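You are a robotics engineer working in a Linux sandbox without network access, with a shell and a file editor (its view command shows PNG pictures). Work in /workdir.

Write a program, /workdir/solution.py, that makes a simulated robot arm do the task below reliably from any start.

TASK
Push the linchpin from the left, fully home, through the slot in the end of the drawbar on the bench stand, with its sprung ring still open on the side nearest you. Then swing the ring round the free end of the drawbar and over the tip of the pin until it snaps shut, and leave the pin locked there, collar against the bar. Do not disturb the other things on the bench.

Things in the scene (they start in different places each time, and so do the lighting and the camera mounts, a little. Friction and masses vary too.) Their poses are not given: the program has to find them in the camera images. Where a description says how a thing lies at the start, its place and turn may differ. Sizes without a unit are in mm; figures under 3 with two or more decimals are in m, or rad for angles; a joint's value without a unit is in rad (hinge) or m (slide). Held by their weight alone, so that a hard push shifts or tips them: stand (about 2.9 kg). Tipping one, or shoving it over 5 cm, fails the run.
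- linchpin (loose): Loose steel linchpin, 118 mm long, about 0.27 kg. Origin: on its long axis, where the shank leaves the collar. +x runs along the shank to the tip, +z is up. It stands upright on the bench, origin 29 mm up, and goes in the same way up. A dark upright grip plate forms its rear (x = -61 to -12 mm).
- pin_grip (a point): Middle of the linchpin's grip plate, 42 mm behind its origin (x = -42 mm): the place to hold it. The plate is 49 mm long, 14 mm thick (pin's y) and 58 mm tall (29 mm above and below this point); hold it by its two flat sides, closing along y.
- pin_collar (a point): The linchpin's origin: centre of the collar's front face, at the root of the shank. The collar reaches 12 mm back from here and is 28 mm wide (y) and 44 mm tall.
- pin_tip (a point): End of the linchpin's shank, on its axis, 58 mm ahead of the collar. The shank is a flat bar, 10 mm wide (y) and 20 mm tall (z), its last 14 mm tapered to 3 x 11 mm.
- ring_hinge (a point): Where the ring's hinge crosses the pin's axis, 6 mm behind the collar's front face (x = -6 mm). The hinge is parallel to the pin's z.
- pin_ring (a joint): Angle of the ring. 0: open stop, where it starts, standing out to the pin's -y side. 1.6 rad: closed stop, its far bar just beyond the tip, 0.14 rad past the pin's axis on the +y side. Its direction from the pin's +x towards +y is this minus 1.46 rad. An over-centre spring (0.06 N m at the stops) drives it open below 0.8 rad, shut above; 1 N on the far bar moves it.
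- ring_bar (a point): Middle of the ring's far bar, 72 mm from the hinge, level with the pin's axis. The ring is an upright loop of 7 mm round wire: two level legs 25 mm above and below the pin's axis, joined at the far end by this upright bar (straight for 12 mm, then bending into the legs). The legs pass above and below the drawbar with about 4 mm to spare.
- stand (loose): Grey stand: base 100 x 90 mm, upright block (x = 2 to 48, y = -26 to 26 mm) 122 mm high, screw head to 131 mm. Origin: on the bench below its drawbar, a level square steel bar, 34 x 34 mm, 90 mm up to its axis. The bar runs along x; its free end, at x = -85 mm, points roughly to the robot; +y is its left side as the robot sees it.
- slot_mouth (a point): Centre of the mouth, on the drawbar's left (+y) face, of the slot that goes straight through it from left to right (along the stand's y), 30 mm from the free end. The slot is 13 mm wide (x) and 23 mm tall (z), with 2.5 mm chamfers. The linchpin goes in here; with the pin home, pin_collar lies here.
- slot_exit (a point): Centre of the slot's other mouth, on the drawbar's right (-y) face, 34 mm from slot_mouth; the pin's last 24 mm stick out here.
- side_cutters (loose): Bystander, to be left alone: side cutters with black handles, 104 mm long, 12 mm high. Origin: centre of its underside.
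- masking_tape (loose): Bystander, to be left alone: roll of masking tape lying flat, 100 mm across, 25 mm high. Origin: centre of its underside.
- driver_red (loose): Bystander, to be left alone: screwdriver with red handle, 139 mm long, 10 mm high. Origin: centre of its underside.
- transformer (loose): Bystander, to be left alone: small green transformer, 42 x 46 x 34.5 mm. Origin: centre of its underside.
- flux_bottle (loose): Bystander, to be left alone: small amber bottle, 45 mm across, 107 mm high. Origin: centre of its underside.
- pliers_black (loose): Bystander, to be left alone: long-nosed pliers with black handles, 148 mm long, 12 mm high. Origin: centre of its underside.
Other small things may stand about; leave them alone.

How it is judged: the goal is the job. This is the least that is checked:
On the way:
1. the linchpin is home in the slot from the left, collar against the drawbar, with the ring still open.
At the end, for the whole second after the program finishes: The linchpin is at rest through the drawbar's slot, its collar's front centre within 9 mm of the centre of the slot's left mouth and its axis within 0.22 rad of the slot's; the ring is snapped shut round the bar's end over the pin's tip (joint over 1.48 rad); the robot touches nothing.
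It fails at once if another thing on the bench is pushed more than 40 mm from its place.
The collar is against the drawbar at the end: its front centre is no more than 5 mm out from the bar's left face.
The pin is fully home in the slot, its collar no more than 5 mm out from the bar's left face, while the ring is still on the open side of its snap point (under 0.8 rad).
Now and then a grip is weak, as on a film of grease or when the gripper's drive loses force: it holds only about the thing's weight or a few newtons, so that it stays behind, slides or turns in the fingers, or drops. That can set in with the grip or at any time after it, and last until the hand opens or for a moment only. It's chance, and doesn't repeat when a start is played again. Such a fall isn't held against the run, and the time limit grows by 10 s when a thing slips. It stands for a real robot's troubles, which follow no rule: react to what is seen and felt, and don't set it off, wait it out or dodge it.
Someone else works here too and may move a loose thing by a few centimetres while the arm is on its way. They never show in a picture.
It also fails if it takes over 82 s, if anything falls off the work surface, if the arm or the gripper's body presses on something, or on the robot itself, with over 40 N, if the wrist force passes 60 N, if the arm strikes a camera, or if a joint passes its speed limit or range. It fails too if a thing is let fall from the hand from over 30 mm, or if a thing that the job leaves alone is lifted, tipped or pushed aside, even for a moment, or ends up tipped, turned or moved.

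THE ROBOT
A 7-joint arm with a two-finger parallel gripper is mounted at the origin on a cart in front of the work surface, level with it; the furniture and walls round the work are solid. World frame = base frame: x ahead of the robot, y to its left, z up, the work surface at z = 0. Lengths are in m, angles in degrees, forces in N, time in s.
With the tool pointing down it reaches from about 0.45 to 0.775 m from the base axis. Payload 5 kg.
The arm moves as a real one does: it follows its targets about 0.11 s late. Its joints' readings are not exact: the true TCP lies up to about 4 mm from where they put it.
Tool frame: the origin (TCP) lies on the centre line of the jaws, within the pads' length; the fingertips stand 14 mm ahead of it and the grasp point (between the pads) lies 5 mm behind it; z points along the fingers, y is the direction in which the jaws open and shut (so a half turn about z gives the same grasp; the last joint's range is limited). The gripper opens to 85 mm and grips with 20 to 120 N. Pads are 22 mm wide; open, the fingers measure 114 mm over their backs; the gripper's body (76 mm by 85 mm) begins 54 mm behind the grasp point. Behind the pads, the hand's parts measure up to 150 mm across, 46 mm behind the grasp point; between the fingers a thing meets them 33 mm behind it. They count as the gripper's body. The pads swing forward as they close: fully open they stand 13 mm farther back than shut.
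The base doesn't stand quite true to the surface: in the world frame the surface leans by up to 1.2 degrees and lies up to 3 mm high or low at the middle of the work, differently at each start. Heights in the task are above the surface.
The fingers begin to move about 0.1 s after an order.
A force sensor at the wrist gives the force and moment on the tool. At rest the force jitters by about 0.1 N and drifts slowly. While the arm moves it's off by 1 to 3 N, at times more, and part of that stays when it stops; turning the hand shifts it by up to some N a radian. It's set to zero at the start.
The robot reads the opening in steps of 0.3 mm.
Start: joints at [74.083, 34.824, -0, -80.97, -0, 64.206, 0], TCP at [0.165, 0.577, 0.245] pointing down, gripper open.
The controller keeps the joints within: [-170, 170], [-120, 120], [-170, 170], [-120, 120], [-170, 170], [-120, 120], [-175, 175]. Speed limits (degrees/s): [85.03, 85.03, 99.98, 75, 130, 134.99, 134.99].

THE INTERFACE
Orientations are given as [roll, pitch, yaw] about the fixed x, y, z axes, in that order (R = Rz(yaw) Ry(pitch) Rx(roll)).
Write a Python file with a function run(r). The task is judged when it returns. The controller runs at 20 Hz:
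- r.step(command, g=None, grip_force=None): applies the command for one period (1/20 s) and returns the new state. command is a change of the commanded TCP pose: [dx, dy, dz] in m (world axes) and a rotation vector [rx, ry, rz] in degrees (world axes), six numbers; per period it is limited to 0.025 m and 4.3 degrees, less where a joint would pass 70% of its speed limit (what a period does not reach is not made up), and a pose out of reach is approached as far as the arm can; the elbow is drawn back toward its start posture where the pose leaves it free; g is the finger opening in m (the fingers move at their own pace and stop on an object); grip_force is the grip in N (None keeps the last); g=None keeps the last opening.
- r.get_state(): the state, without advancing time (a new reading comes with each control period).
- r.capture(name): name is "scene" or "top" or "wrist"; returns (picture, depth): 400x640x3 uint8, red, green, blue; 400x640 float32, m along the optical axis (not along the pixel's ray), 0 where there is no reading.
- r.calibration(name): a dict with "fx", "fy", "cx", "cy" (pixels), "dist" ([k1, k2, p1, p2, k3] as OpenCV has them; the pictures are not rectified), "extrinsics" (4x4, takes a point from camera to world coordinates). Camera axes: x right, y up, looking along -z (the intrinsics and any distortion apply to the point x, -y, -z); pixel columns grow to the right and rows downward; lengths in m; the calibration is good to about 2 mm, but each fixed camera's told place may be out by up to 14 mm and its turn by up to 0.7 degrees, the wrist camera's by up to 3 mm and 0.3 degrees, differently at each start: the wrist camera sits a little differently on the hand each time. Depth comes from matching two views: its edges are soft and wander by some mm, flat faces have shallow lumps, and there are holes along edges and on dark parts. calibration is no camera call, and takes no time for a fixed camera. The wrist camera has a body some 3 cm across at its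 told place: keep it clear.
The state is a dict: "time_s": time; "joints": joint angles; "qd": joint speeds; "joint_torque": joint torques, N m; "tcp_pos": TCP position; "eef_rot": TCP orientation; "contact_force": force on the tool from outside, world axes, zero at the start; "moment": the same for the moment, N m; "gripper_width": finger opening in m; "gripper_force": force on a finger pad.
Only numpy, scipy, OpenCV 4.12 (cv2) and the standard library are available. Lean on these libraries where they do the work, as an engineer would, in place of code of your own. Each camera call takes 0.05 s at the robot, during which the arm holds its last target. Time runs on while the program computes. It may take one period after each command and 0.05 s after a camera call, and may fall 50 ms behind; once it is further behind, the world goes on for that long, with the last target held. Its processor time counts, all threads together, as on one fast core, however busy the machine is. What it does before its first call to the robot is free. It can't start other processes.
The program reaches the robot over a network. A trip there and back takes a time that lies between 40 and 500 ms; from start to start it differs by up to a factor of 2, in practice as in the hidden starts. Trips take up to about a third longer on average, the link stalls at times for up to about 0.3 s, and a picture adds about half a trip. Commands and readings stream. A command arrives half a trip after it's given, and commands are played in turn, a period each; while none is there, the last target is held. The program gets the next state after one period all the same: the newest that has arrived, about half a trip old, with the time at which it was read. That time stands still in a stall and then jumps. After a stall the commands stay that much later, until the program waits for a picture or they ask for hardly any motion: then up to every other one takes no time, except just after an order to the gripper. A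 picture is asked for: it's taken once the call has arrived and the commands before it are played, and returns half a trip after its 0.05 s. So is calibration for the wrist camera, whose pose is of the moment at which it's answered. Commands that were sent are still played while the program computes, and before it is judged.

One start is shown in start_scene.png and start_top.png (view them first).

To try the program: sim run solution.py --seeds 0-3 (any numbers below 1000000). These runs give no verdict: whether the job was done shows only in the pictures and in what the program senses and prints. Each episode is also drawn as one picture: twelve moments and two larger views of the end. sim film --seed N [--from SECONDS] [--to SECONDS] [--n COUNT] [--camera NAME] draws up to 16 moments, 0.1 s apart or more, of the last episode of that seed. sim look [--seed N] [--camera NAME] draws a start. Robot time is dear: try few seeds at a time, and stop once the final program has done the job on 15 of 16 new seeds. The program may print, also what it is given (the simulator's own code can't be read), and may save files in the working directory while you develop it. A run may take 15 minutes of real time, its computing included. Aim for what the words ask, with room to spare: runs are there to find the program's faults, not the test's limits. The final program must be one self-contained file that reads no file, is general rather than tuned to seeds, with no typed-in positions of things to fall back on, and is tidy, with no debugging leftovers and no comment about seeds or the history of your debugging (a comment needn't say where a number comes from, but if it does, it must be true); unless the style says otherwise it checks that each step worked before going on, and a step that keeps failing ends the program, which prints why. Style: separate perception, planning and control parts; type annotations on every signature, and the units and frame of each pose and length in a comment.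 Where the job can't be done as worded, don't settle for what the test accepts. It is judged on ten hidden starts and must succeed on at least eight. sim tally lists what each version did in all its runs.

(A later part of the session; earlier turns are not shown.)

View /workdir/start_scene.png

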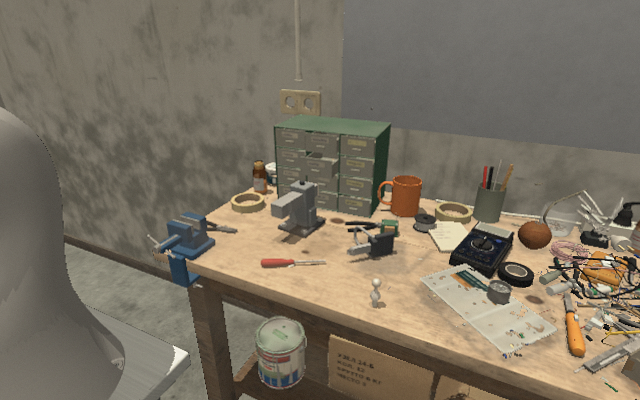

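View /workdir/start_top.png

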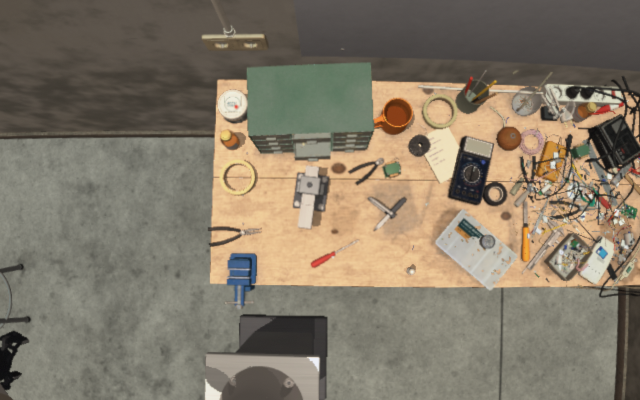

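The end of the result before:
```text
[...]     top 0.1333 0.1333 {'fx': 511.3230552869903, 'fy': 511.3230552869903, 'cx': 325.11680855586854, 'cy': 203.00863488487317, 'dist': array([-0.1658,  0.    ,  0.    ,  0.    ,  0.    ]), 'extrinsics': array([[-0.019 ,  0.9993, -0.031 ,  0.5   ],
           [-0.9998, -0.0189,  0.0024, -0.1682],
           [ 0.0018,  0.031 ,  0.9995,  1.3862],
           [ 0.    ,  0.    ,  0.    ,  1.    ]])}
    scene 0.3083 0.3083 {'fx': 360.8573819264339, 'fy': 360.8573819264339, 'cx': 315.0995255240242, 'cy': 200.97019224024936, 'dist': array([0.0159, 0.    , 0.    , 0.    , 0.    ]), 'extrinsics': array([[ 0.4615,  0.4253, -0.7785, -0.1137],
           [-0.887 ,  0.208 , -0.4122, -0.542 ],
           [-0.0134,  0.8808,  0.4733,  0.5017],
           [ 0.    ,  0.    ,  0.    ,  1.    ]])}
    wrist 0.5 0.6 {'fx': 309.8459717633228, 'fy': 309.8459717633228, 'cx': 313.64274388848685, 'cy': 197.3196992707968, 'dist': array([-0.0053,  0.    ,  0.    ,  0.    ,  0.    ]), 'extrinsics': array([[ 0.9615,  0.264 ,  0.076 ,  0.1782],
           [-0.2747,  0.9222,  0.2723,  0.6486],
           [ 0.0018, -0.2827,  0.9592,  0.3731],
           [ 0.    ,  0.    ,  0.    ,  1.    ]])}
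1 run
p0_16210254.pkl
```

```bash
cd /workdir; cat > v.py <<'E'
import numpy as np, cv2, pickle, glob
def cloud(d,c):
    u,v=np.meshgrid(np.arange(640.),np.arange(400.))
    K=np.array([[c['fx'],0,c['cx']],[0,c['fy'],c['cy']],[0,0,1]])
    n=cv2.undistortPoints(np.stack([u,v],-1).reshape(-1,1,2),K,c['dist']).reshape(400,640,2)
    P=np.stack([n[...,0]*d,-n[...,1]*d,-d],-1); T=c['extrinsics']
    return P@T[:3,:3].T+T[:3,3]
def col(z,valid,lo,hi):
    im=cv2.applyColorMap(np.clip((z-lo)/(hi-lo)*255,0,255).astype(np.uint8),cv2.COLORMAP_TURBO); im[~valid]=255; return im
if __name__=='__main__':
    o=pickle.load(open(glob.glob('d/p0*')[0],'rb'))
    rows=[]
    for n,sl in (('top',np.s_[80:320,170:530]),('scene',np.s_[100:340,140:500])):
        im,d,c=o[n]; P=cloud(d,c)
        rows.append(cv2.resize(np.hstack([im[...,::-1][sl],col(P[...,2],d>0,-.02,.15)[sl]]),None,fx=2,fy=2,interpolation=0))
        if n=='top':
            for p in [(271,187),(383,217),(235,265),(300,110),(300,146),(205,278),(520,275),(228,175),(408,262),(386,166),(450,230)]: print(p,P[p[1],p[0]].round(3))
    cv2.imwrite('m.png',np.vstack(rows))
E
python3 v.py
```

View /workdir/m.png

```text
(271, 187) [ 0.582 -0.037  0.119]
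(383, 217) [ 0.502 -0.323  0.047]
(235, 265) [0.385 0.064 0.074]
(300, 110) [ 0.75  -0.117  0.228]
(300, 146) [ 0.682 -0.111  0.121]
(205, 278) [ 0.5   -0.168  1.386]
(520, 275) [ 0.5   -0.168  1.386]
(228, 175) [ 0.625  0.093 -0.004]
(408, 262) [ 0.381 -0.389  0.029]
(386, 166) [ 0.638 -0.336  0.027]
(450, 230) [ 0.463 -0.506  0.025]
```

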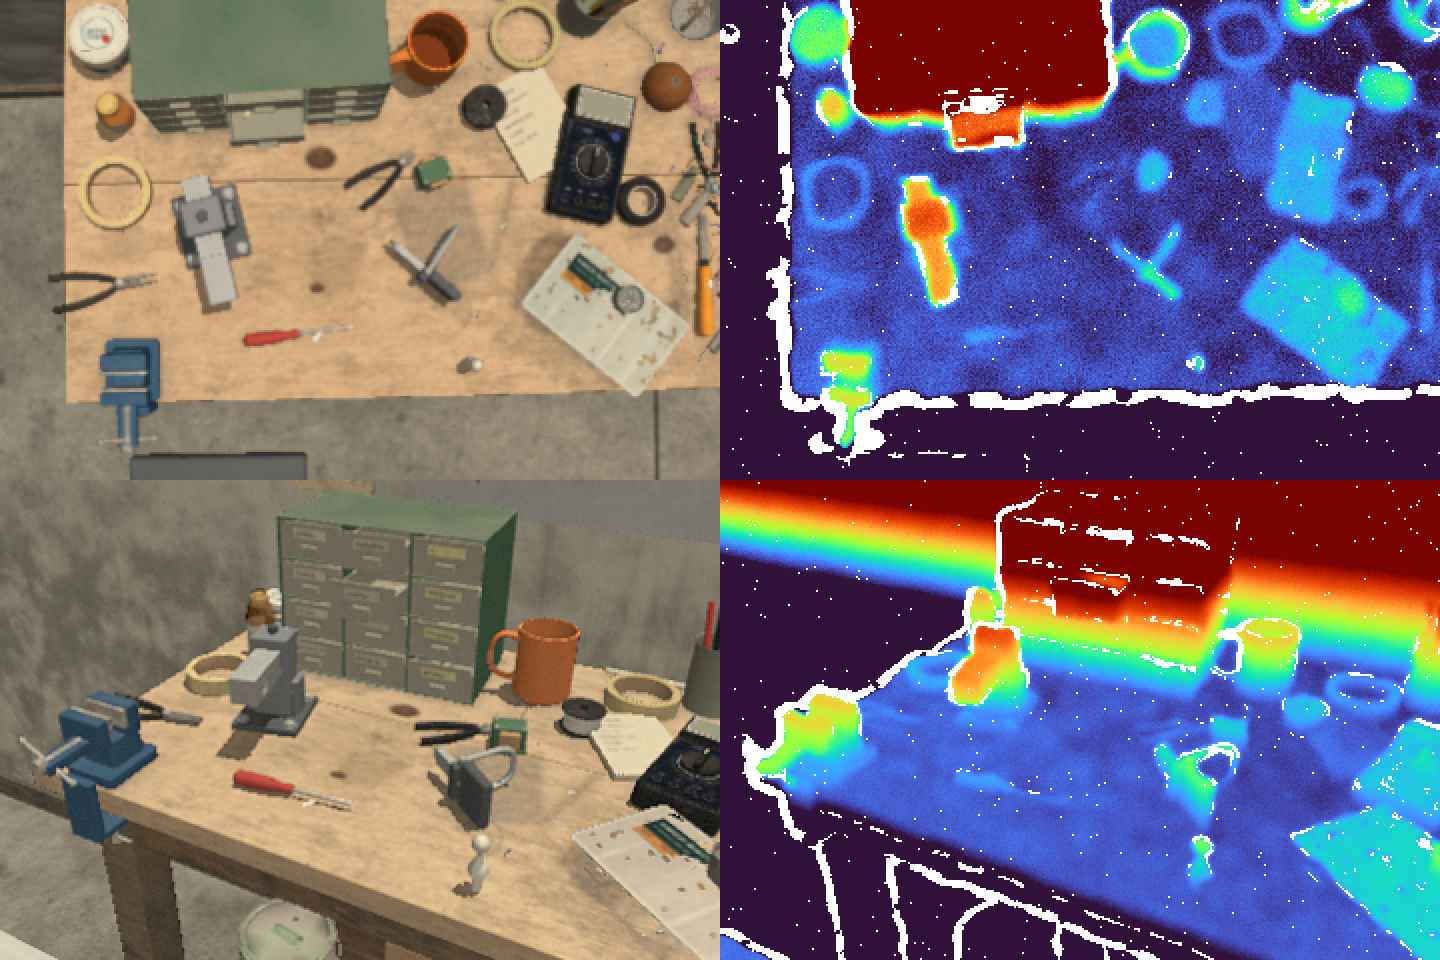

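```bash
cd /workdir; cat > probe1.py <<'E'
import numpy as np, cv2, pickle, time
from scipy.spatial.transform import Rotation as Ro
def cloud(d,c):
    u,v=np.meshgrid(np.arange(640.),np.arange(400.))
    K=np.array([[c['fx'],0,c['cx']],[0,c['fy'],c['cy']],[0,0,1]])
    n=cv2.undistortPoints(np.stack([u,v],-1).reshape(-1,1,2),K,c['dist']).reshape(400,640,2)
    P=np.stack([n[...,0]*d,-n[...,1]*d,-d],-1); T=c['extrinsics']
    return (P@T[:3,:3].T+T[:3,3])[d>0]
def plane(P):
    P=P[np.abs(P[:,2])<.04][::5]; A=np.c_[P[:,:2],np.ones(len(P))]; k=np.array([0,0,np.median(P[:,2])])
    for t in (.015,.008,.005,.004,.003):
        m=np.abs(A@k-P[:,2])<t; k=np.linalg.lstsq(A[m],P[m,2],rcond=None)[0]
    return k
C=.003
def match(H,W,rects,yaws):
    best=(1e9,)
    g=np.arange(-40,41)*C; X,Y=np.meshgrid(g,g,indexing='ij')
    for a in yaws:
        c,s=np.cos(np.radians(a)),np.sin(np.radians(a)); x=c*X+s*Y;y=-s*X+c*Y
        T=np.zeros_like(X,dtype=np.float32)
        for x0,x1,y0,y1,h in rects: T=np.maximum(T,((x>x0/1e3)&(x<x1/1e3)&(y>y0/1e3)&(y<y1/1e3))*np.float32(h/1e3))
        M=cv2.dilate((T>0).astype(np.float32),np.ones((9,9))); T=cv2.GaussianBlur(T,(0,0),1)
        f=lambda a,k:cv2.filter2D(a,-1,k,borderType=0)
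        e=(f(H*H,M)-2*f(H,T*M))/(T*T*M).sum()+1
        i=np.unravel_index(e.argmin(),e.shape)
        if e[i]<best[0]: best=(e[i],.25+i[0]*C,-.6+i[1]*C,a)
    return best
def run(r):
    log=[]
    def cap(n,tag):
        im,d=r.capture(n); c=r.calibration(n); log.append((tag,im,d,c,r.get_state())); return d,c
    P=cloud(*cap('top','top'))
    P=P[(P[:,0]>.25)&(P[:,0]<.8)&(P[:,1]>-.6)&(P[:,1]<.25)]
    k=plane(P); h=P[:,2]-P[:,:2]@k[:2]-k[2]
    H=np.zeros((186,286),np.float32); ij=np.rint((P[:,:2]-[.25,-.6])/C).astype(int); np.maximum.at(H,(ij[:,0],ij[:,1]),h)
    pin=match(H,None,[(-61,-12,-7,7,58),(-12,0,-14,14,54),(0,55,-5,5,39),(-6,2,-72,0,50)],range(-180,180,5))
    st=match(H,None,[(-85,70,-17,17,107),(2,48,-26,26,122),(-25,75,-45,45,12)],range(-30,31,2))
    print(pin,st,k)
    s=r.get_state(); cur=[np.arctan2(*s['tcp_pos'][1::-1]),np.hypot(*s['tcp_pos'][:2]),s['tcp_pos'][2],s['eef_rot'][2]]
    cur=np.array(cur); tr=[]
    xyz=lambda c:np.array([c[1]*np.cos(c[0]),c[1]*np.sin(c[0]),c[2]])
    def go(p,yaw,g=None):
        nonlocal cur
        az=np.arctan2(p[1],p[0]); yaw=np.degrees(az)+np.clip((yaw-np.degrees(az)+180)%360-180,-172,172)
        t=np.array([az,np.hypot(*p[:2]),p[2],yaw]); d=t-cur
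        n=int(20*1.57*max(abs(np.degrees(d[0]))/50,np.hypot(d[1],d[2])/.2,abs(d[3])/80,abs(d[3]-np.degrees(d[0]))/85,.4))+1
        a=cur.copy()
        for i in range(1,n+1):
            c=a+d*(1-np.cos(np.pi*i/n))/2
            tr.append(r.step([*(xyz(c)-xyz(cur)),0,0,c[3]-cur[3]],g)); cur=c
        for i in range(12):
            s=r.step([0]*6); tr.append(s)
            if i%3==2: print('  ',i,((s['tcp_pos']-xyz(cur))*1e3).round(2),end='')
        print(round(s['time_s'],2),s['eef_rot'].round(2),s['joints'].round(0),s['contact_force'].round(2))
    def at(o,x,y,z):
        c,s=np.cos(np.radians(o[3])),np.sin(np.radians(o[3])); return np.array([o[1]+c*x-s*y,o[2]+s*x+c*y,z])
    go(at(st,-.055,.09,.2),st[3]+90); cap('wrist','stand_side')
    go(at(st,-.06,0,.2),st[3]); cap('wrist','stand0')
    go(at(pin,-.03,0,.2),pin[3]); cap('wrist','pin_hi')
    go(at(pin,-.04,0,.09),pin[3]); d,c=cap('wrist','pin_lo')
    P=cloud(d,c); P=P[(np.hypot(*(P[:,:2]-pin[1:3]).T)<.12)&(P[:,2]<.07)]; k=plane(P);h=P[:,2]-P[:,:2]@k[:2]-k[2]
    H=np.zeros((186,286),np.float32); ij=np.rint((P[:,:2]-[.25,-.6])/C).astype(int); np.maximum.at(H,(ij[:,0],ij[:,1]),h)
    pin=match(H,None,[(-61,-12,-7,7,58),(-12,0,-14,14,54),(0,55,-5,5,39),(-6,2,-72,0,50)],pin[3]+np.arange(-10,11,2)); print(pin,k)
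    go(at(pin,-.04,0,.09),pin[3]); 
    go(at(pin,-.04,0,.035+k@[pin[1],pin[2],1]),pin[3],.05); cap('wrist','pin_at')
    for i in range(20):
        s=r.step([0]*6,0,80); print(round(s['gripper_width'],4),round(s['gripper_force'],1),end='; ')
    cap('wrist','gripped')
    go(at(pin,-.04,0,.19),pin[3]); cap('wrist','lifted')
    go(at(st,-.055,.135,.19),st[3]-90); cap('wrist','over')
    go(at(st,-.055,.135,.096),st[3]-90); cap('wrist','pre'); cap('scene','scene')
    pickle.dump((log,tr),open('d/p1_%d.pkl'%(abs(st[2])*1e3),'wb'))
E
sim run probe1.py --seeds 3-4; ls d
```

```text
seed 3: ran (22.89 s, 0.57 s of it while the program computed)
  peaks (forces smoothed over 0.04 s; joint_speed as a share of its limit): {'wrist_N': 5.99, 'joint_speed': 0.56}; upsets: ['linchpin was moved 25 mm at 5.3 s']
  printed:
    (np.float32(0.37016976), np.float64(0.487), np.float64(-0.354), -95) (np.float32(0.24246246), np.float64(0.583), np.float64(-0.12899999999999995), -6) [ 0.01848114 -0.00340387 -0.00669359]
       2 [0.18 1.68 0.09]   5 [-0.06  0.09  0.01]   8 [-0.02 -0.02  0.04]   11 [-0.06  0.04  0.  ]3.66 [-180.      0.     84.01] [ -1.  31.  -4. -95.   2.  54. -89.] [-0.18  0.02 -0.07]
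       2 [ 0.03  0.4  -0.  ]   5 [-0.05  0.03  0.03]   8 [-0.06  0.03 -0.  ]   11 [-0.08  0.02  0.  ]6.38 [-180.      0.     -5.99] [ -2.  31. -15. -95.  10.  54. -15.] [ 0.   -0.56 -0.31]
       2 [ 0.55  1.73 -0.  ]   5 [-0.08  0.09 -0.02]   8 [-0.09  0.03  0.01]   11 [-0.05  0.02  0.  ]9.02 [-180.      0.    -94.99] [-20.  38. -21. -86.  15.  59.  51.] [-0.64 -0.79 -0.24]
       2 [-0.22 -0.07  1.85]   5 [-0.1   0.06  0.03]   8 [-0.05  0.01  0.02]   11 [-0.07 -0.    0.01]10.84 [-180.      0.    -94.99] [-26.  46. -10. -89.  10.  46.  55.] [-0.71 -0.79 -0.29]
    (np.float32(0.61587405), np.float64(0.472), np.float64(-0.32699999999999996), np.int64(-97)) [ 0.0202988   0.00396136 -0.01225595]
       2 [ 0.35 -0.75  0.03]   5 [-0.    0.02  0.03]   8 [-0.12  0.03 -0.02]   11 [-0.07 -0.01  0.01]12.57 [-180.   -0.  -97.] [-26.  43.  -7. -94.   7.  43.  61.] [-0.59 -0.9  -0.06]
       2 [-0.19  0.08  2.6 ]   5 [-0.12  0.06  0.06]   8 [-0.05  0.03  0.02]   11 [-0.07 -0.01  0.02]13.82 [-180.     -0.    -96.99] [-28.  49.  -4. -94.   5.  37.  62.] [-0.66 -0.91 -0.03]
    0.0499 0.0; 0.0499 0.0; 0.0499 0.0; 0.0499 0.0; 0.043 0.0; 0.0356 0.0; 0.0281 0.0; 0.0204 0.0; 0.0135 53.1; 0.0132 78.5; 0.0132 78.5; 0.0132 78.5; 0.0132 78.5; 0.0132 78.5; 0.0132 78.5; 0.0132 78.5; 0.0132 78.5; 0.0132 78.5; 0.0132 78.5; 0.0132 78.5;    2 [-0.04 -0.03 -1.76]   5 [-0.1   0.03 -0.13]   8 [-0.14  0.04 -0.12]   11 [-0.13  0.09 -0.12]17.44 [ 1.7999e+02  1.0000e-02 -9.6990e+01] [-30.  34.  -2. -92.   1.  54.  65.] [-0.57 -0.74 -2.77]
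       2 [ 0.1  -3.66 -0.09]   5 [-0.13  0.01 -0.07]   8 [-0.15  0.03 -0.13]   11 [-0.11 -0.02 -0.06]19.39 [179.99  -0.   -95.99] [  0.  32.   1. -95.  -1.  53.  98.] [-0.57 -0.95 -2.91]
       2 [-0.32  0.01  1.87]   5 [-0.17  0.03 -0.01]   8 [-0.14  0.04 -0.1 ]   11 [-0.16  0.02 -0.1 ]21.04 [179.99   0.   -95.99] [  1.  41.   1. -97.  -1.  42.  98.] [-0.6  -0.75 -2.79]
seed 4: ran (23.78 s, 0.6 s of it while the program computed)
  peaks (forces smoothed over 0.04 s; joint_speed as a share of its limit): {'wrist_N': 5.18, 'joint_speed': 0.55}
  printed:
    (np.float32(0.24902797), np.float64(0.505), np.float64(-0.33599999999999997), -135) (np.float32(0.21086788), np.float64(0.5800000000000001), np.float64(-0.14399999999999996), -12) [-0.01629155 -0.00206335  0.00438371]
       2 [0.5  3.52 0.22]   5 [-0.01  0.17  0.03]   8 [-0.03  0.04  0.  ]   11 [-0.03  0.01 -0.02]3.76 [-180.    0.   78.] [ -1.  32.  -4. -94.   3.  55. -85.] [ 0.33  0.16 -0.02]
       2 [ 0.16  0.46 -0.  ]   5 [-0.01  0.06 -0.01]   8 [-0.02  0.02  0.02]   11 [-0.03  0.02  0.  ]6.64 [-180.    0.  -12.] [ -3.  32. -16. -95.  10.  54. -10.] [0.38 1.76 0.02]
       2 [0.06 0.61 0.  ]   5 [-0.04  0.06 -0.03]   8 [-0.    0.02 -0.  ]   11 [0.   0.02 0.02]10.03 [-180.    0. -135.] [-17.  41. -21. -81.  16.  61.  94.] [2.41 0.85 0.08]
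       2 [-0.31 -0.02  2.17]   5 [-0.12 -0.    0.03]   8 [-0.04 -0.01 -0.01]   11 [0.01 0.   0.05]11.86 [-179.99    0.   -135.  ] [-23.  49. -11. -83.  11.  49.  98.] [2.39 0.92 0.04]
    (np.float32(0.50634205), np.float64(0.523), np.float64(-0.345), np.int64(-127)) [-0.01085187 -0.00556176  0.00646027]
       2 [-0.64  0.27  0.01]   5 [-0.08  0.   -0.03]   8 [-0.    0.01  0.03]   11 [-0.01  0.03  0.04]13.57 [-180.      0.   -126.99] [-27.  50.  -5. -80.   5.  51.  94.] [2.34 1.16 0.03]
       2 [-0.17  0.08  2.24]   5 [-0.08  0.05  0.05]   8 [-0.03  0.04 -0.02]   11 [-0.04  0.01  0.01]14.82 [ 180.    0. -127.] [-28.  55.  -3. -79.   3.  46.  95.] [ 2.38  1.06 -0.07]
    0.0499 0.0; 0.0499 0.0; 0.0499 0.0; 0.0499 0.0; 0.0499 0.0; 0.0405 0.0; 0.033 0.0; 0.0255 0.0; 0.0192 0.0; 0.0132 77.9; 0.0132 78.4; 0.0132 78.4; 0.0132 78.4; 0.0132 78.4; 0.0132 78.4; 0.0132 78.4; 0.0132 78.4; 0.0132 78.4; 0.0132 78.4; 0.0132 78.4;    2 [ 0.04 -0.04 -2.43]   5 [ 0.    0.06 -0.16]   8 [-0.1   0.06 -0.13]   11 [-0.08  0.03 -0.09]18.32 [ 179.99   -0.   -126.99] [-29.  42.  -1. -77.   1.  61.  97.] [ 2.29  1.02 -2.78]
       2 [ 1.44 -8.78 -0.06]   5 [-0.11 -3.01 -0.06]   8 [-0.22 -2.93 -0.13]   11 [-0.18 -2.89 -0.06]20.23 [ 179.99   -0.   -102.  ] [ -4.  33.   5. -93.  -3.  54. 104.] [ 2.12  1.55 -2.72]
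       2 [-0.39 -2.87  2.61]   5 [-0.3  -2.89 -0.01]   8 [-0.18 -2.92 -0.09]   11 [-0.17 -2.9  -0.06]21.91 [ 179.99   -0.   -101.99] [ -2.  42.   3. -95.  -3.  43. 104.] [ 1.96  1.55 -2.56]
seed 3 drawn, picture: /workdir/pics/film_3_3.png
seed 4 drawn, picture: /workdir/pics/film_3_4.png
2 run
p0_16210254.pkl
p1_128.pkl
p1_143.pkl
```

```bash
cd /workdir; cat > v1.py <<'E'
from v import *
log,tr=pickle.load(open('d/p1_128.pkl','rb'))
rows=[np.hstack([im[...,::-1],col(cloud(d,c)[...,2],d>0,-.02,.15 if t not in('lifted','over') else .24)]) for t,im,d,c,s in log[1:]]
cv2.imwrite('m.png',np.vstack(rows[:4]));cv2.imwrite('m2.png',np.vstack(rows[5:9]))
E
python3 v1.py
```

View /workdir/m.png

View /workdir/m2.png

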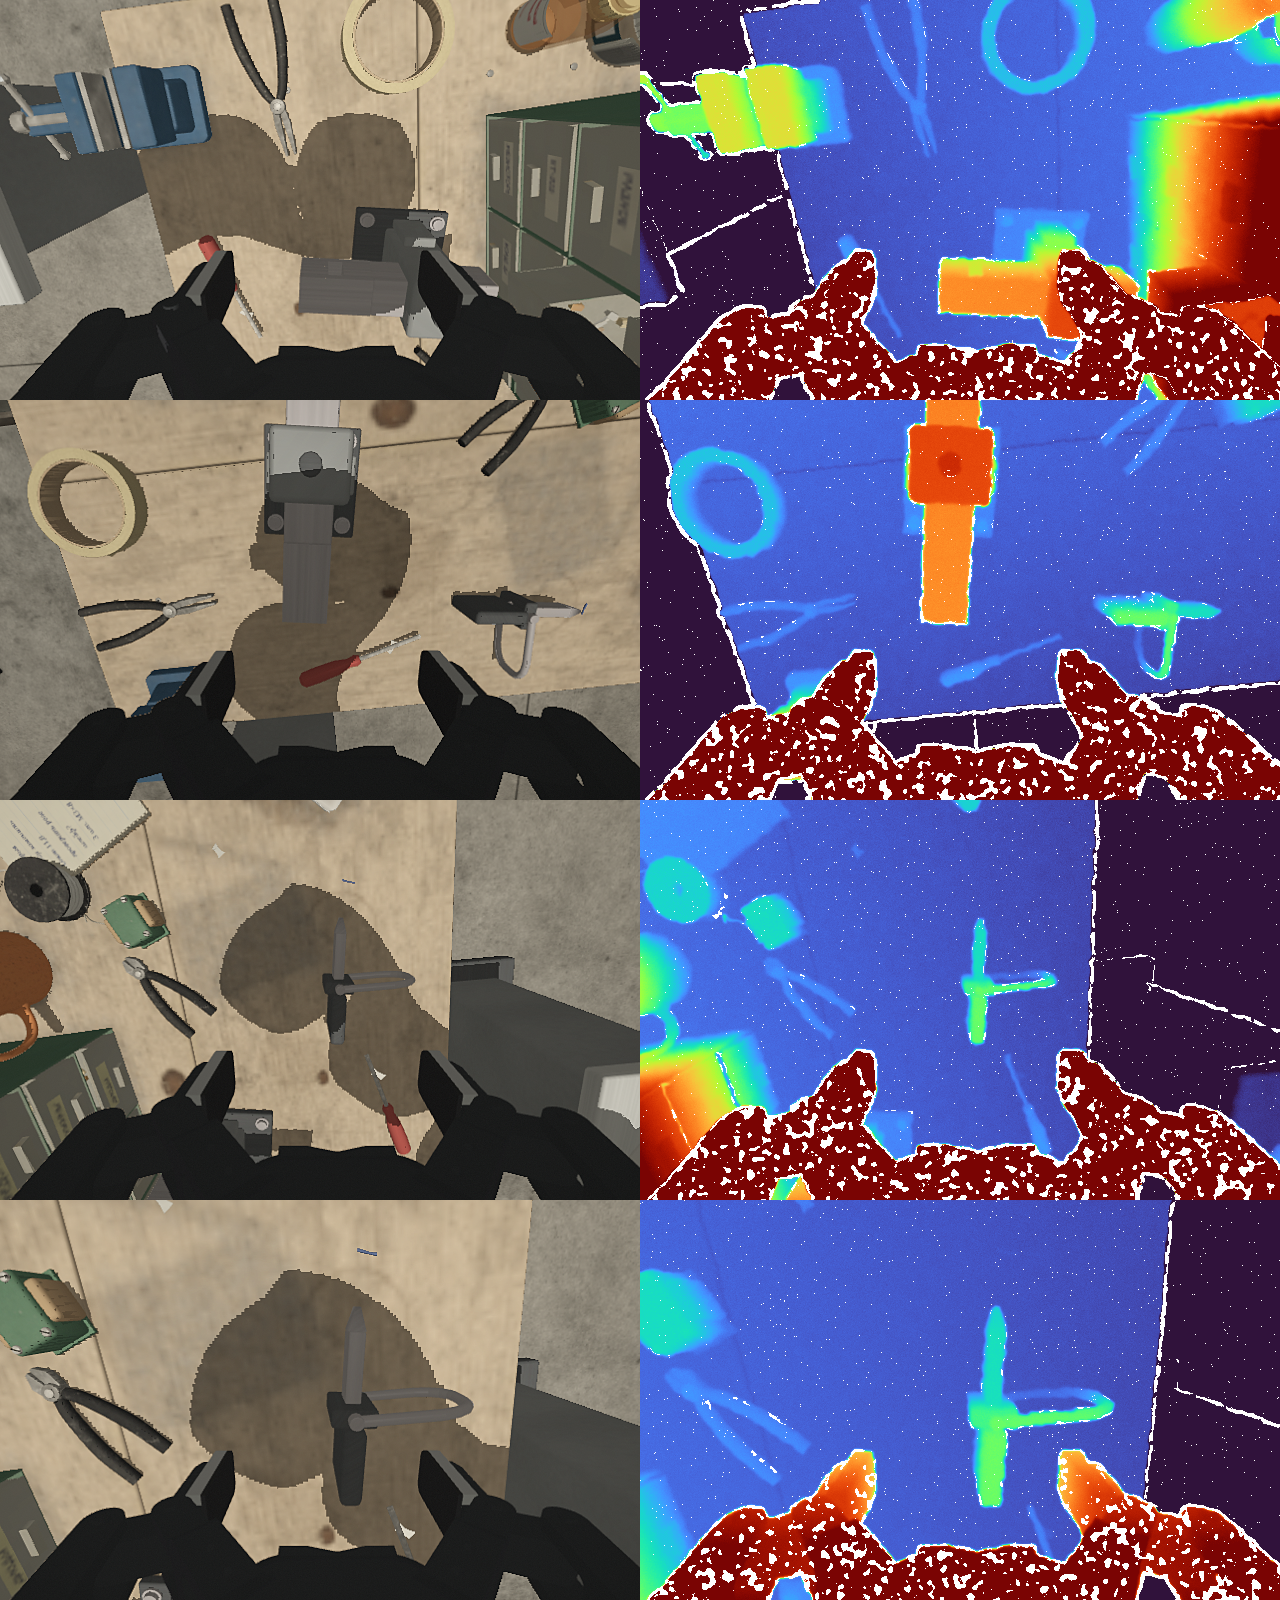

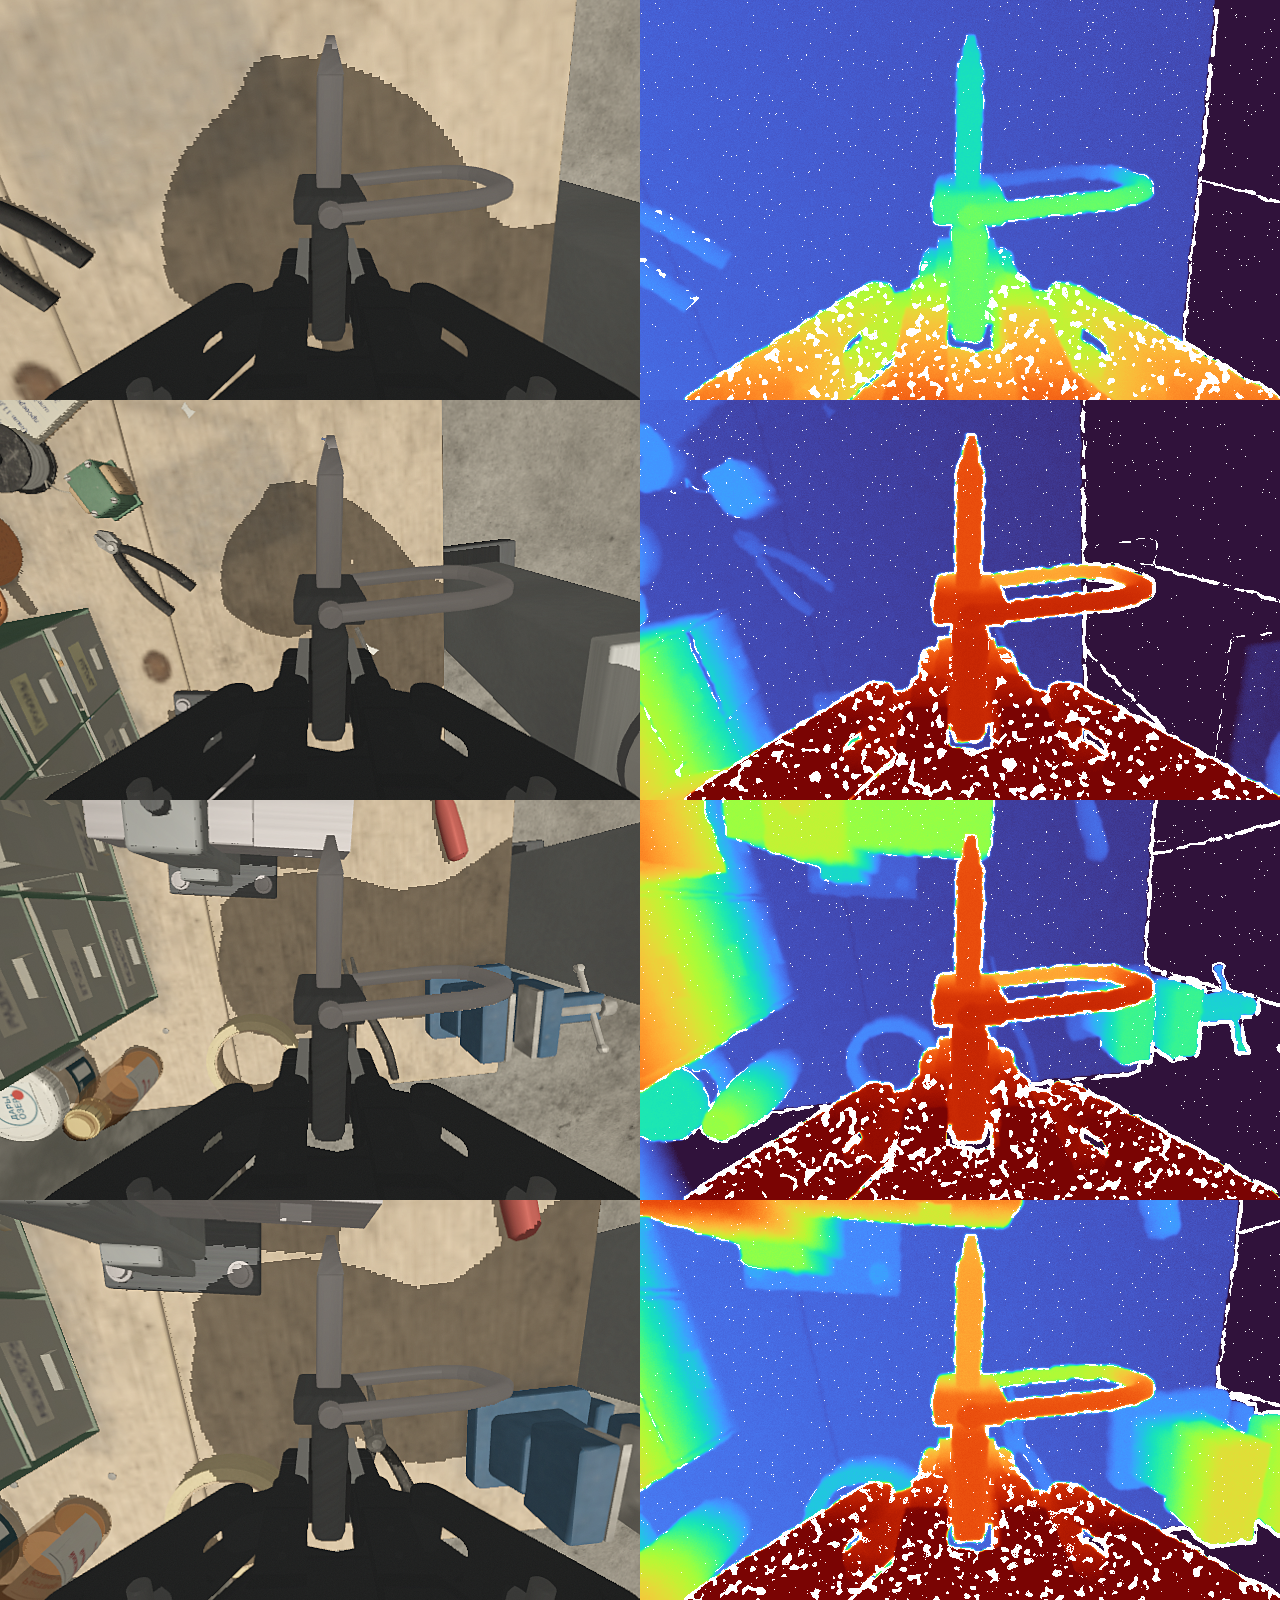

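```bash
cd /workdir; cat > p_perc.py <<'E'
"""Put a linchpin through the drawbar's slot and snap its ring shut.

Conventions: lengths in m, angles in rad, forces in N and times in s, unless a
comment says otherwise. A Pose is a 4x4 matrix that takes points from the frame
it is named after to the world (robot base) frame; `a_in_b` takes them to frame b.

  pin frame:   origin at the collar's front centre, +x to the tip, +z up
  stand frame: origin on the bench, the bar's free end at -x, +y left, +z up
  tool frame:  origin at the TCP, +z along the fingers, +x to the wrist camera
"""
from __future__ import annotations

from dataclasses import dataclass
from typing import Any, Callable, Iterable, Sequence

import cv2
import numpy as np
from scipy.optimize import least_squares
from scipy.spatial.transform import Rotation

cv2.setNumThreads(1)

Array = np.ndarray
Pose = np.ndarray
Vector = Sequence[float] | np.ndarray


class StepFailed(Exception):
    """A step did not work; the message says why."""


# =============================================================================
# Geometry and the shapes of the parts
# =============================================================================

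# Pin frame, m. A box is (x from, x to, half width in y, half height in z).
PLATE = (-0.061, -0.012, 0.007, 0.029)
COLLAR = (-0.012, 0.0, 0.014, 0.022)
PIN_TIP_X = 0.058
TAPER_X = 0.044
HINGE_X = -0.006
PIN_AXIS_HEIGHT = 0.029          # m above the bench when the pin stands upright
RING_REACH = 0.072               # m, hinge to far bar
RING_HALF_HEIGHT = 0.025         # m, pin axis to a leg
RING_BEND = 0.019                # m, radius between a leg and the far bar
RING_WIRE = 0.0035               # m, radius of the wire
RING_OFFSET = -1.46              # rad from the pin's +x to the ring at its open stop
RING_SNAP, RING_SHUT, RING_STOP = 0.8, 1.48, 1.6    # rad, ring joint

# Stand frame, m.
BAR_END_X = -0.085
BAR_HALF = 0.017
BAR_AXIS_Z = 0.090
BAR_TOP_Z = BAR_AXIS_Z + BAR_HALF
BLOCK_X, BLOCK_HALF, BLOCK_TOP_Z = (0.002, 0.048), 0.026, 0.122
SLOT_X = -0.055


def pose(xyz: Vector = (0, 0, 0), rotvec: Vector = (0, 0, 0)) -> Pose:
    """Pose from a position (m) and a rotation vector (rad) in the parent frame."""
    out = np.eye(4)
    out[:3, :3] = Rotation.from_rotvec(rotvec).as_matrix()
    out[:3, 3] = xyz
    return out


def inv(frame: Pose) -> Pose:
    return np.linalg.inv(frame)


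def apply(frame: Pose, points: Vector) -> Array:
    """Take points (m) from a frame to its parent frame."""
    return np.asarray(points) @ frame[:3, :3].T + frame[:3, 3]


def rotvec_of(frame: Pose) -> Array:
    """Rotation vector (rad) of a pose in its parent frame."""
    return Rotation.from_matrix(frame[:3, :3]).as_rotvec()


def shifted(frame: Pose, offset: Vector) -> Pose:
    """The pose moved by an offset (m) along its parent's axes."""
    return pose(offset) @ frame


def box_distance(p: Array, x0: float, x1: float, half_y: Array | float, half_z: Array | float) -> Array:
    """Signed distance (m) from points (m) to a box centred on their frame's x axis."""
    dx = np.abs(p[:, 0] - (x0 + x1) / 2) - (x1 - x0) / 2
    dy, dz = np.abs(p[:, 1]) - half_y, np.abs(p[:, 2]) - half_z
    outside = np.sqrt(np.maximum(dx, 0) ** 2 + np.maximum(dy, 0) ** 2 + np.maximum(dz, 0) ** 2)
    return outside + np.minimum(np.maximum(dx, np.maximum(dy, dz)), 0)


def body_distance(p: Array) -> Array:
    """Signed distance (m) from points (pin frame, m) to the pin without its ring."""
    taper = np.clip((p[:, 0] - TAPER_X) / (PIN_TIP_X - TAPER_X), 0, 1)
    shank = box_distance(p, HINGE_X, PIN_TIP_X, 0.005 - 0.0035 * taper, 0.010 - 0.0045 * taper)
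    return np.minimum(shank, np.minimum(box_distance(p, *PLATE), box_distance(p, *COLLAR)))


def ring_distance(p: Array, ring: float) -> Array:
    """Signed distance (m) from points (pin frame, m) to the ring at a joint angle (rad)."""
    c, s = np.cos(ring + RING_OFFSET), np.sin(ring + RING_OFFSET)
    x = p[:, 0] - HINGE_X
    along, across = c * x + s * p[:, 1], c * p[:, 1] - s * x
    a = along - (RING_REACH - RING_BEND)
    b = np.abs(p[:, 2]) - (RING_HALF_HEIGHT - RING_BEND)
    in_plane = np.hypot(np.maximum(a, 0), np.maximum(b, 0)) + np.minimum(np.maximum(a, b), 0) - RING_BEND
    return np.sqrt(in_plane ** 2 + across ** 2 + np.minimum(along, 0) ** 2) - RING_WIRE


def pin_distance(p: Array, ring: float) -> Array:
    """Signed distance (m) from points (pin frame, m) to the whole pin; ring in rad."""
    return np.minimum(body_distance(p), ring_distance(p, ring))


def stand_distance(p: Array) -> Array:
    """Signed distance (m) from points (stand frame, m) to the bar and its block."""
    bar = box_distance(p - [0, 0, BAR_AXIS_Z], BAR_END_X, 0.1, BAR_HALF, BAR_HALF)
    return np.minimum(bar, box_distance(p, *BLOCK_X, BLOCK_HALF, BLOCK_TOP_Z))


def ring_in_pin(ring: float) -> Pose:
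    """Frame at the hinge with +x towards the far bar, for a joint angle (rad)."""
    return pose((HINGE_X, 0, 0), (0, 0, ring + RING_OFFSET))


HOME_IN_STAND = pose((SLOT_X, BAR_HALF, BAR_AXIS_Z), (0, 0, -np.pi / 2))    # the pin when fully home
E
cat > t1.py <<'E'
from v import *
from p_perc import *
np.set_printoptions(precision=4,suppress=True)
def tool(s): 
    T=np.eye(4);T[:3,:3]=Rotation.from_euler('xyz',s['eef_rot'],degrees=True).as_matrix();T[:3,3]=s['tcp_pos'];return T
def sc(P,C,ax,lim,s=4):
    im=np.full((int((lim[3]-lim[2])*s),int((lim[1]-lim[0])*s),3),255,np.uint8)
    for g in range(-200,300,10):
        cv2.line(im,(int((g-lim[0])*s),0),(int((g-lim[0])*s),2000),(0,0,255) if g==0 else (220,220,220)); cv2.line(im,(0,int((lim[3]-g)*s)),(2000,int((lim[3]-g)*s)),(0,0,255) if g==0 else (220,220,220))
    u=((P[:,ax[0]]*1e3-lim[0])*s).astype(int);v=((lim[3]-P[:,ax[1]]*1e3)*s).astype(int);m=(u>=0)&(v>=0)&(u<im.shape[1])&(v<im.shape[0]);im[v[m],u[m]]=C[m];return im
if __name__=='__main__':
  for f in ('d/p1_128.pkl','d/p1_143.pkl'):
    log,tr=pickle.load(open(f,'rb')); L={l[0]:l for l in log}
    for t,im,d,c,s in log[1:-1]:
        T=tool(s); print(t,(inv(T)@c['extrinsics'])[:3,3],rotvec_of(inv(T)@c['extrinsics']),T[:3,:3].T@s['contact_force'],T[:3,:3].T@s['moment'])
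  t,im,d,c,s=L['lifted']; P=apply(pose(rotvec=(np.pi,0,0))@inv(tool(s)),cloud(d,c)[d>0]); 
  g=(cv2.dilate(d,np.ones((3,3)))-cv2.erode(np.where(d>0,d,9).astype('f'),np.ones((3,3))))/np.maximum(d,.01)
  C=np.where((g[d>0]<.03)[:,None],[0,0,0],[255,100,0]); m=P[:,2]>-.06;P=P[m];C=C[m]
  a=np.hstack([sc(P,C,(0,1),(-50,130,-90,40)),sc(P,C,(0,2),(-50,130,-60,70))])
  t,im,d,c,s=L['stand0']; P=apply(inv(pose((.58,-.144,0),(0,0,np.radians(-12)))),cloud(d,c)[d>0]); 
  g=(cv2.dilate(d,np.ones((3,3)))-cv2.erode(np.where(d>0,d,9).astype('f'),np.ones((3,3))))/np.maximum(d,.01)
  C=np.where((g[d>0]<.03)[:,None],[0,0,0],[255,100,0]); m=np.abs(P[:,1])<.06;P=P[m];C=C[m]; m=P[:,2]>.05
  b=np.hstack([sc(P[m],C[m],(0,1),(-90,90,-75,75)),sc(P,C,(0,2),(-90,90,-10,140))])
  cv2.imwrite('m.png',np.vstack([a,b]))
E
python3 t1.py
```

View /workdir/m.png

```text
stand_side [ 0.0726 -0.0065 -0.1278] [2.0661 2.0677 0.2965] [ 0.0249 -0.194   0.1737] [ 0.0068 -0.0087 -0.0084]
stand0 [ 0.0726 -0.0065 -0.1278] [2.0661 2.0678 0.2965] [0.1922 0.6007 0.0656] [-0.0158  0.0024  0.0026]
pin_hi [ 0.0726 -0.0066 -0.1278] [2.0663 2.0677 0.2965] [0.845  0.7465 0.1258] [-0.0083  0.0173  0.0096]
pin_lo [ 0.0726 -0.0065 -0.1277] [2.0661 2.0677 0.2964] [0.8482 0.7403 0.1701] [-0.0101  0.0147  0.0036]
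pin_at [ 0.0727 -0.0065 -0.1278] [2.066  2.0679 0.2964] [0.8791 0.6606 0.0798] [-0.0023  0.0169  0.0028]
gripped [ 0.0726 -0.0066 -0.1278] [2.0662 2.0678 0.2965] [ 0.9452  1.6033 -4.7033] [-0.198   0.0849  0.0065]
lifted [ 0.0726 -0.0065 -0.1277] [2.0661 2.0677 0.2963] [0.8043 0.4545 2.861 ] [ 0.0181 -0.049  -0.0006]
over [ 0.0726 -0.0065 -0.1278] [2.0662 2.0677 0.2963] [1.0001 0.4396 2.8612] [ 0.0178 -0.0457  0.0035]
pre [ 0.0726 -0.0066 -0.1278] [2.0662 2.0678 0.2964] [0.901  0.5906 2.8338] [ 0.0149 -0.0496  0.0038]
stand_side [ 0.0726 -0.0065 -0.1278] [2.066  2.0679 0.2963] [-0.0037  0.306   0.0517] [-0.0063 -0.0001 -0.0013]
stand0 [ 0.0726 -0.0066 -0.1278] [2.0662 2.0677 0.2965] [ 0.109  -1.5754 -0.1218] [ 0.0433 -0.0036  0.0161]
pin_hi [ 0.0726 -0.0065 -0.1278] [2.0661 2.0677 0.2964] [-2.3962 -1.2055  0.2273] [ 0.0364 -0.0655  0.0281]
pin_lo [ 0.0727 -0.0066 -0.1278] [2.0661 2.0679 0.2965] [-2.2474 -0.9206  0.0198] [ 0.0351 -0.0669  0.0287]
pin_at [ 0.0726 -0.0065 -0.1277] [2.0662 2.0677 0.2964] [-2.256  -1.2069 -0.0003] [ 0.036  -0.0631  0.0246]
gripped [ 0.0726 -0.0066 -0.1278] [2.0663 2.0676 0.2964] [-2.0082 -1.1888 -3.4926] [0.0049 0.0349 0.0276]
lifted [ 0.0726 -0.0065 -0.1278] [2.0662 2.0677 0.2963] [-2.2446 -1.1109  2.774 ] [ 0.0526 -0.1118  0.0232]
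over [ 0.0727 -0.0065 -0.1277] [2.0661 2.0678 0.2962] [-1.7984 -1.634   2.645 ] [ 0.0582 -0.1088  0.0324]
pre [ 0.0726 -0.0065 -0.1278] [2.0662 2.0677 0.2964] [-1.9581 -1.6417  2.59  ] [ 0.0593 -0.1122  0.0301]
```

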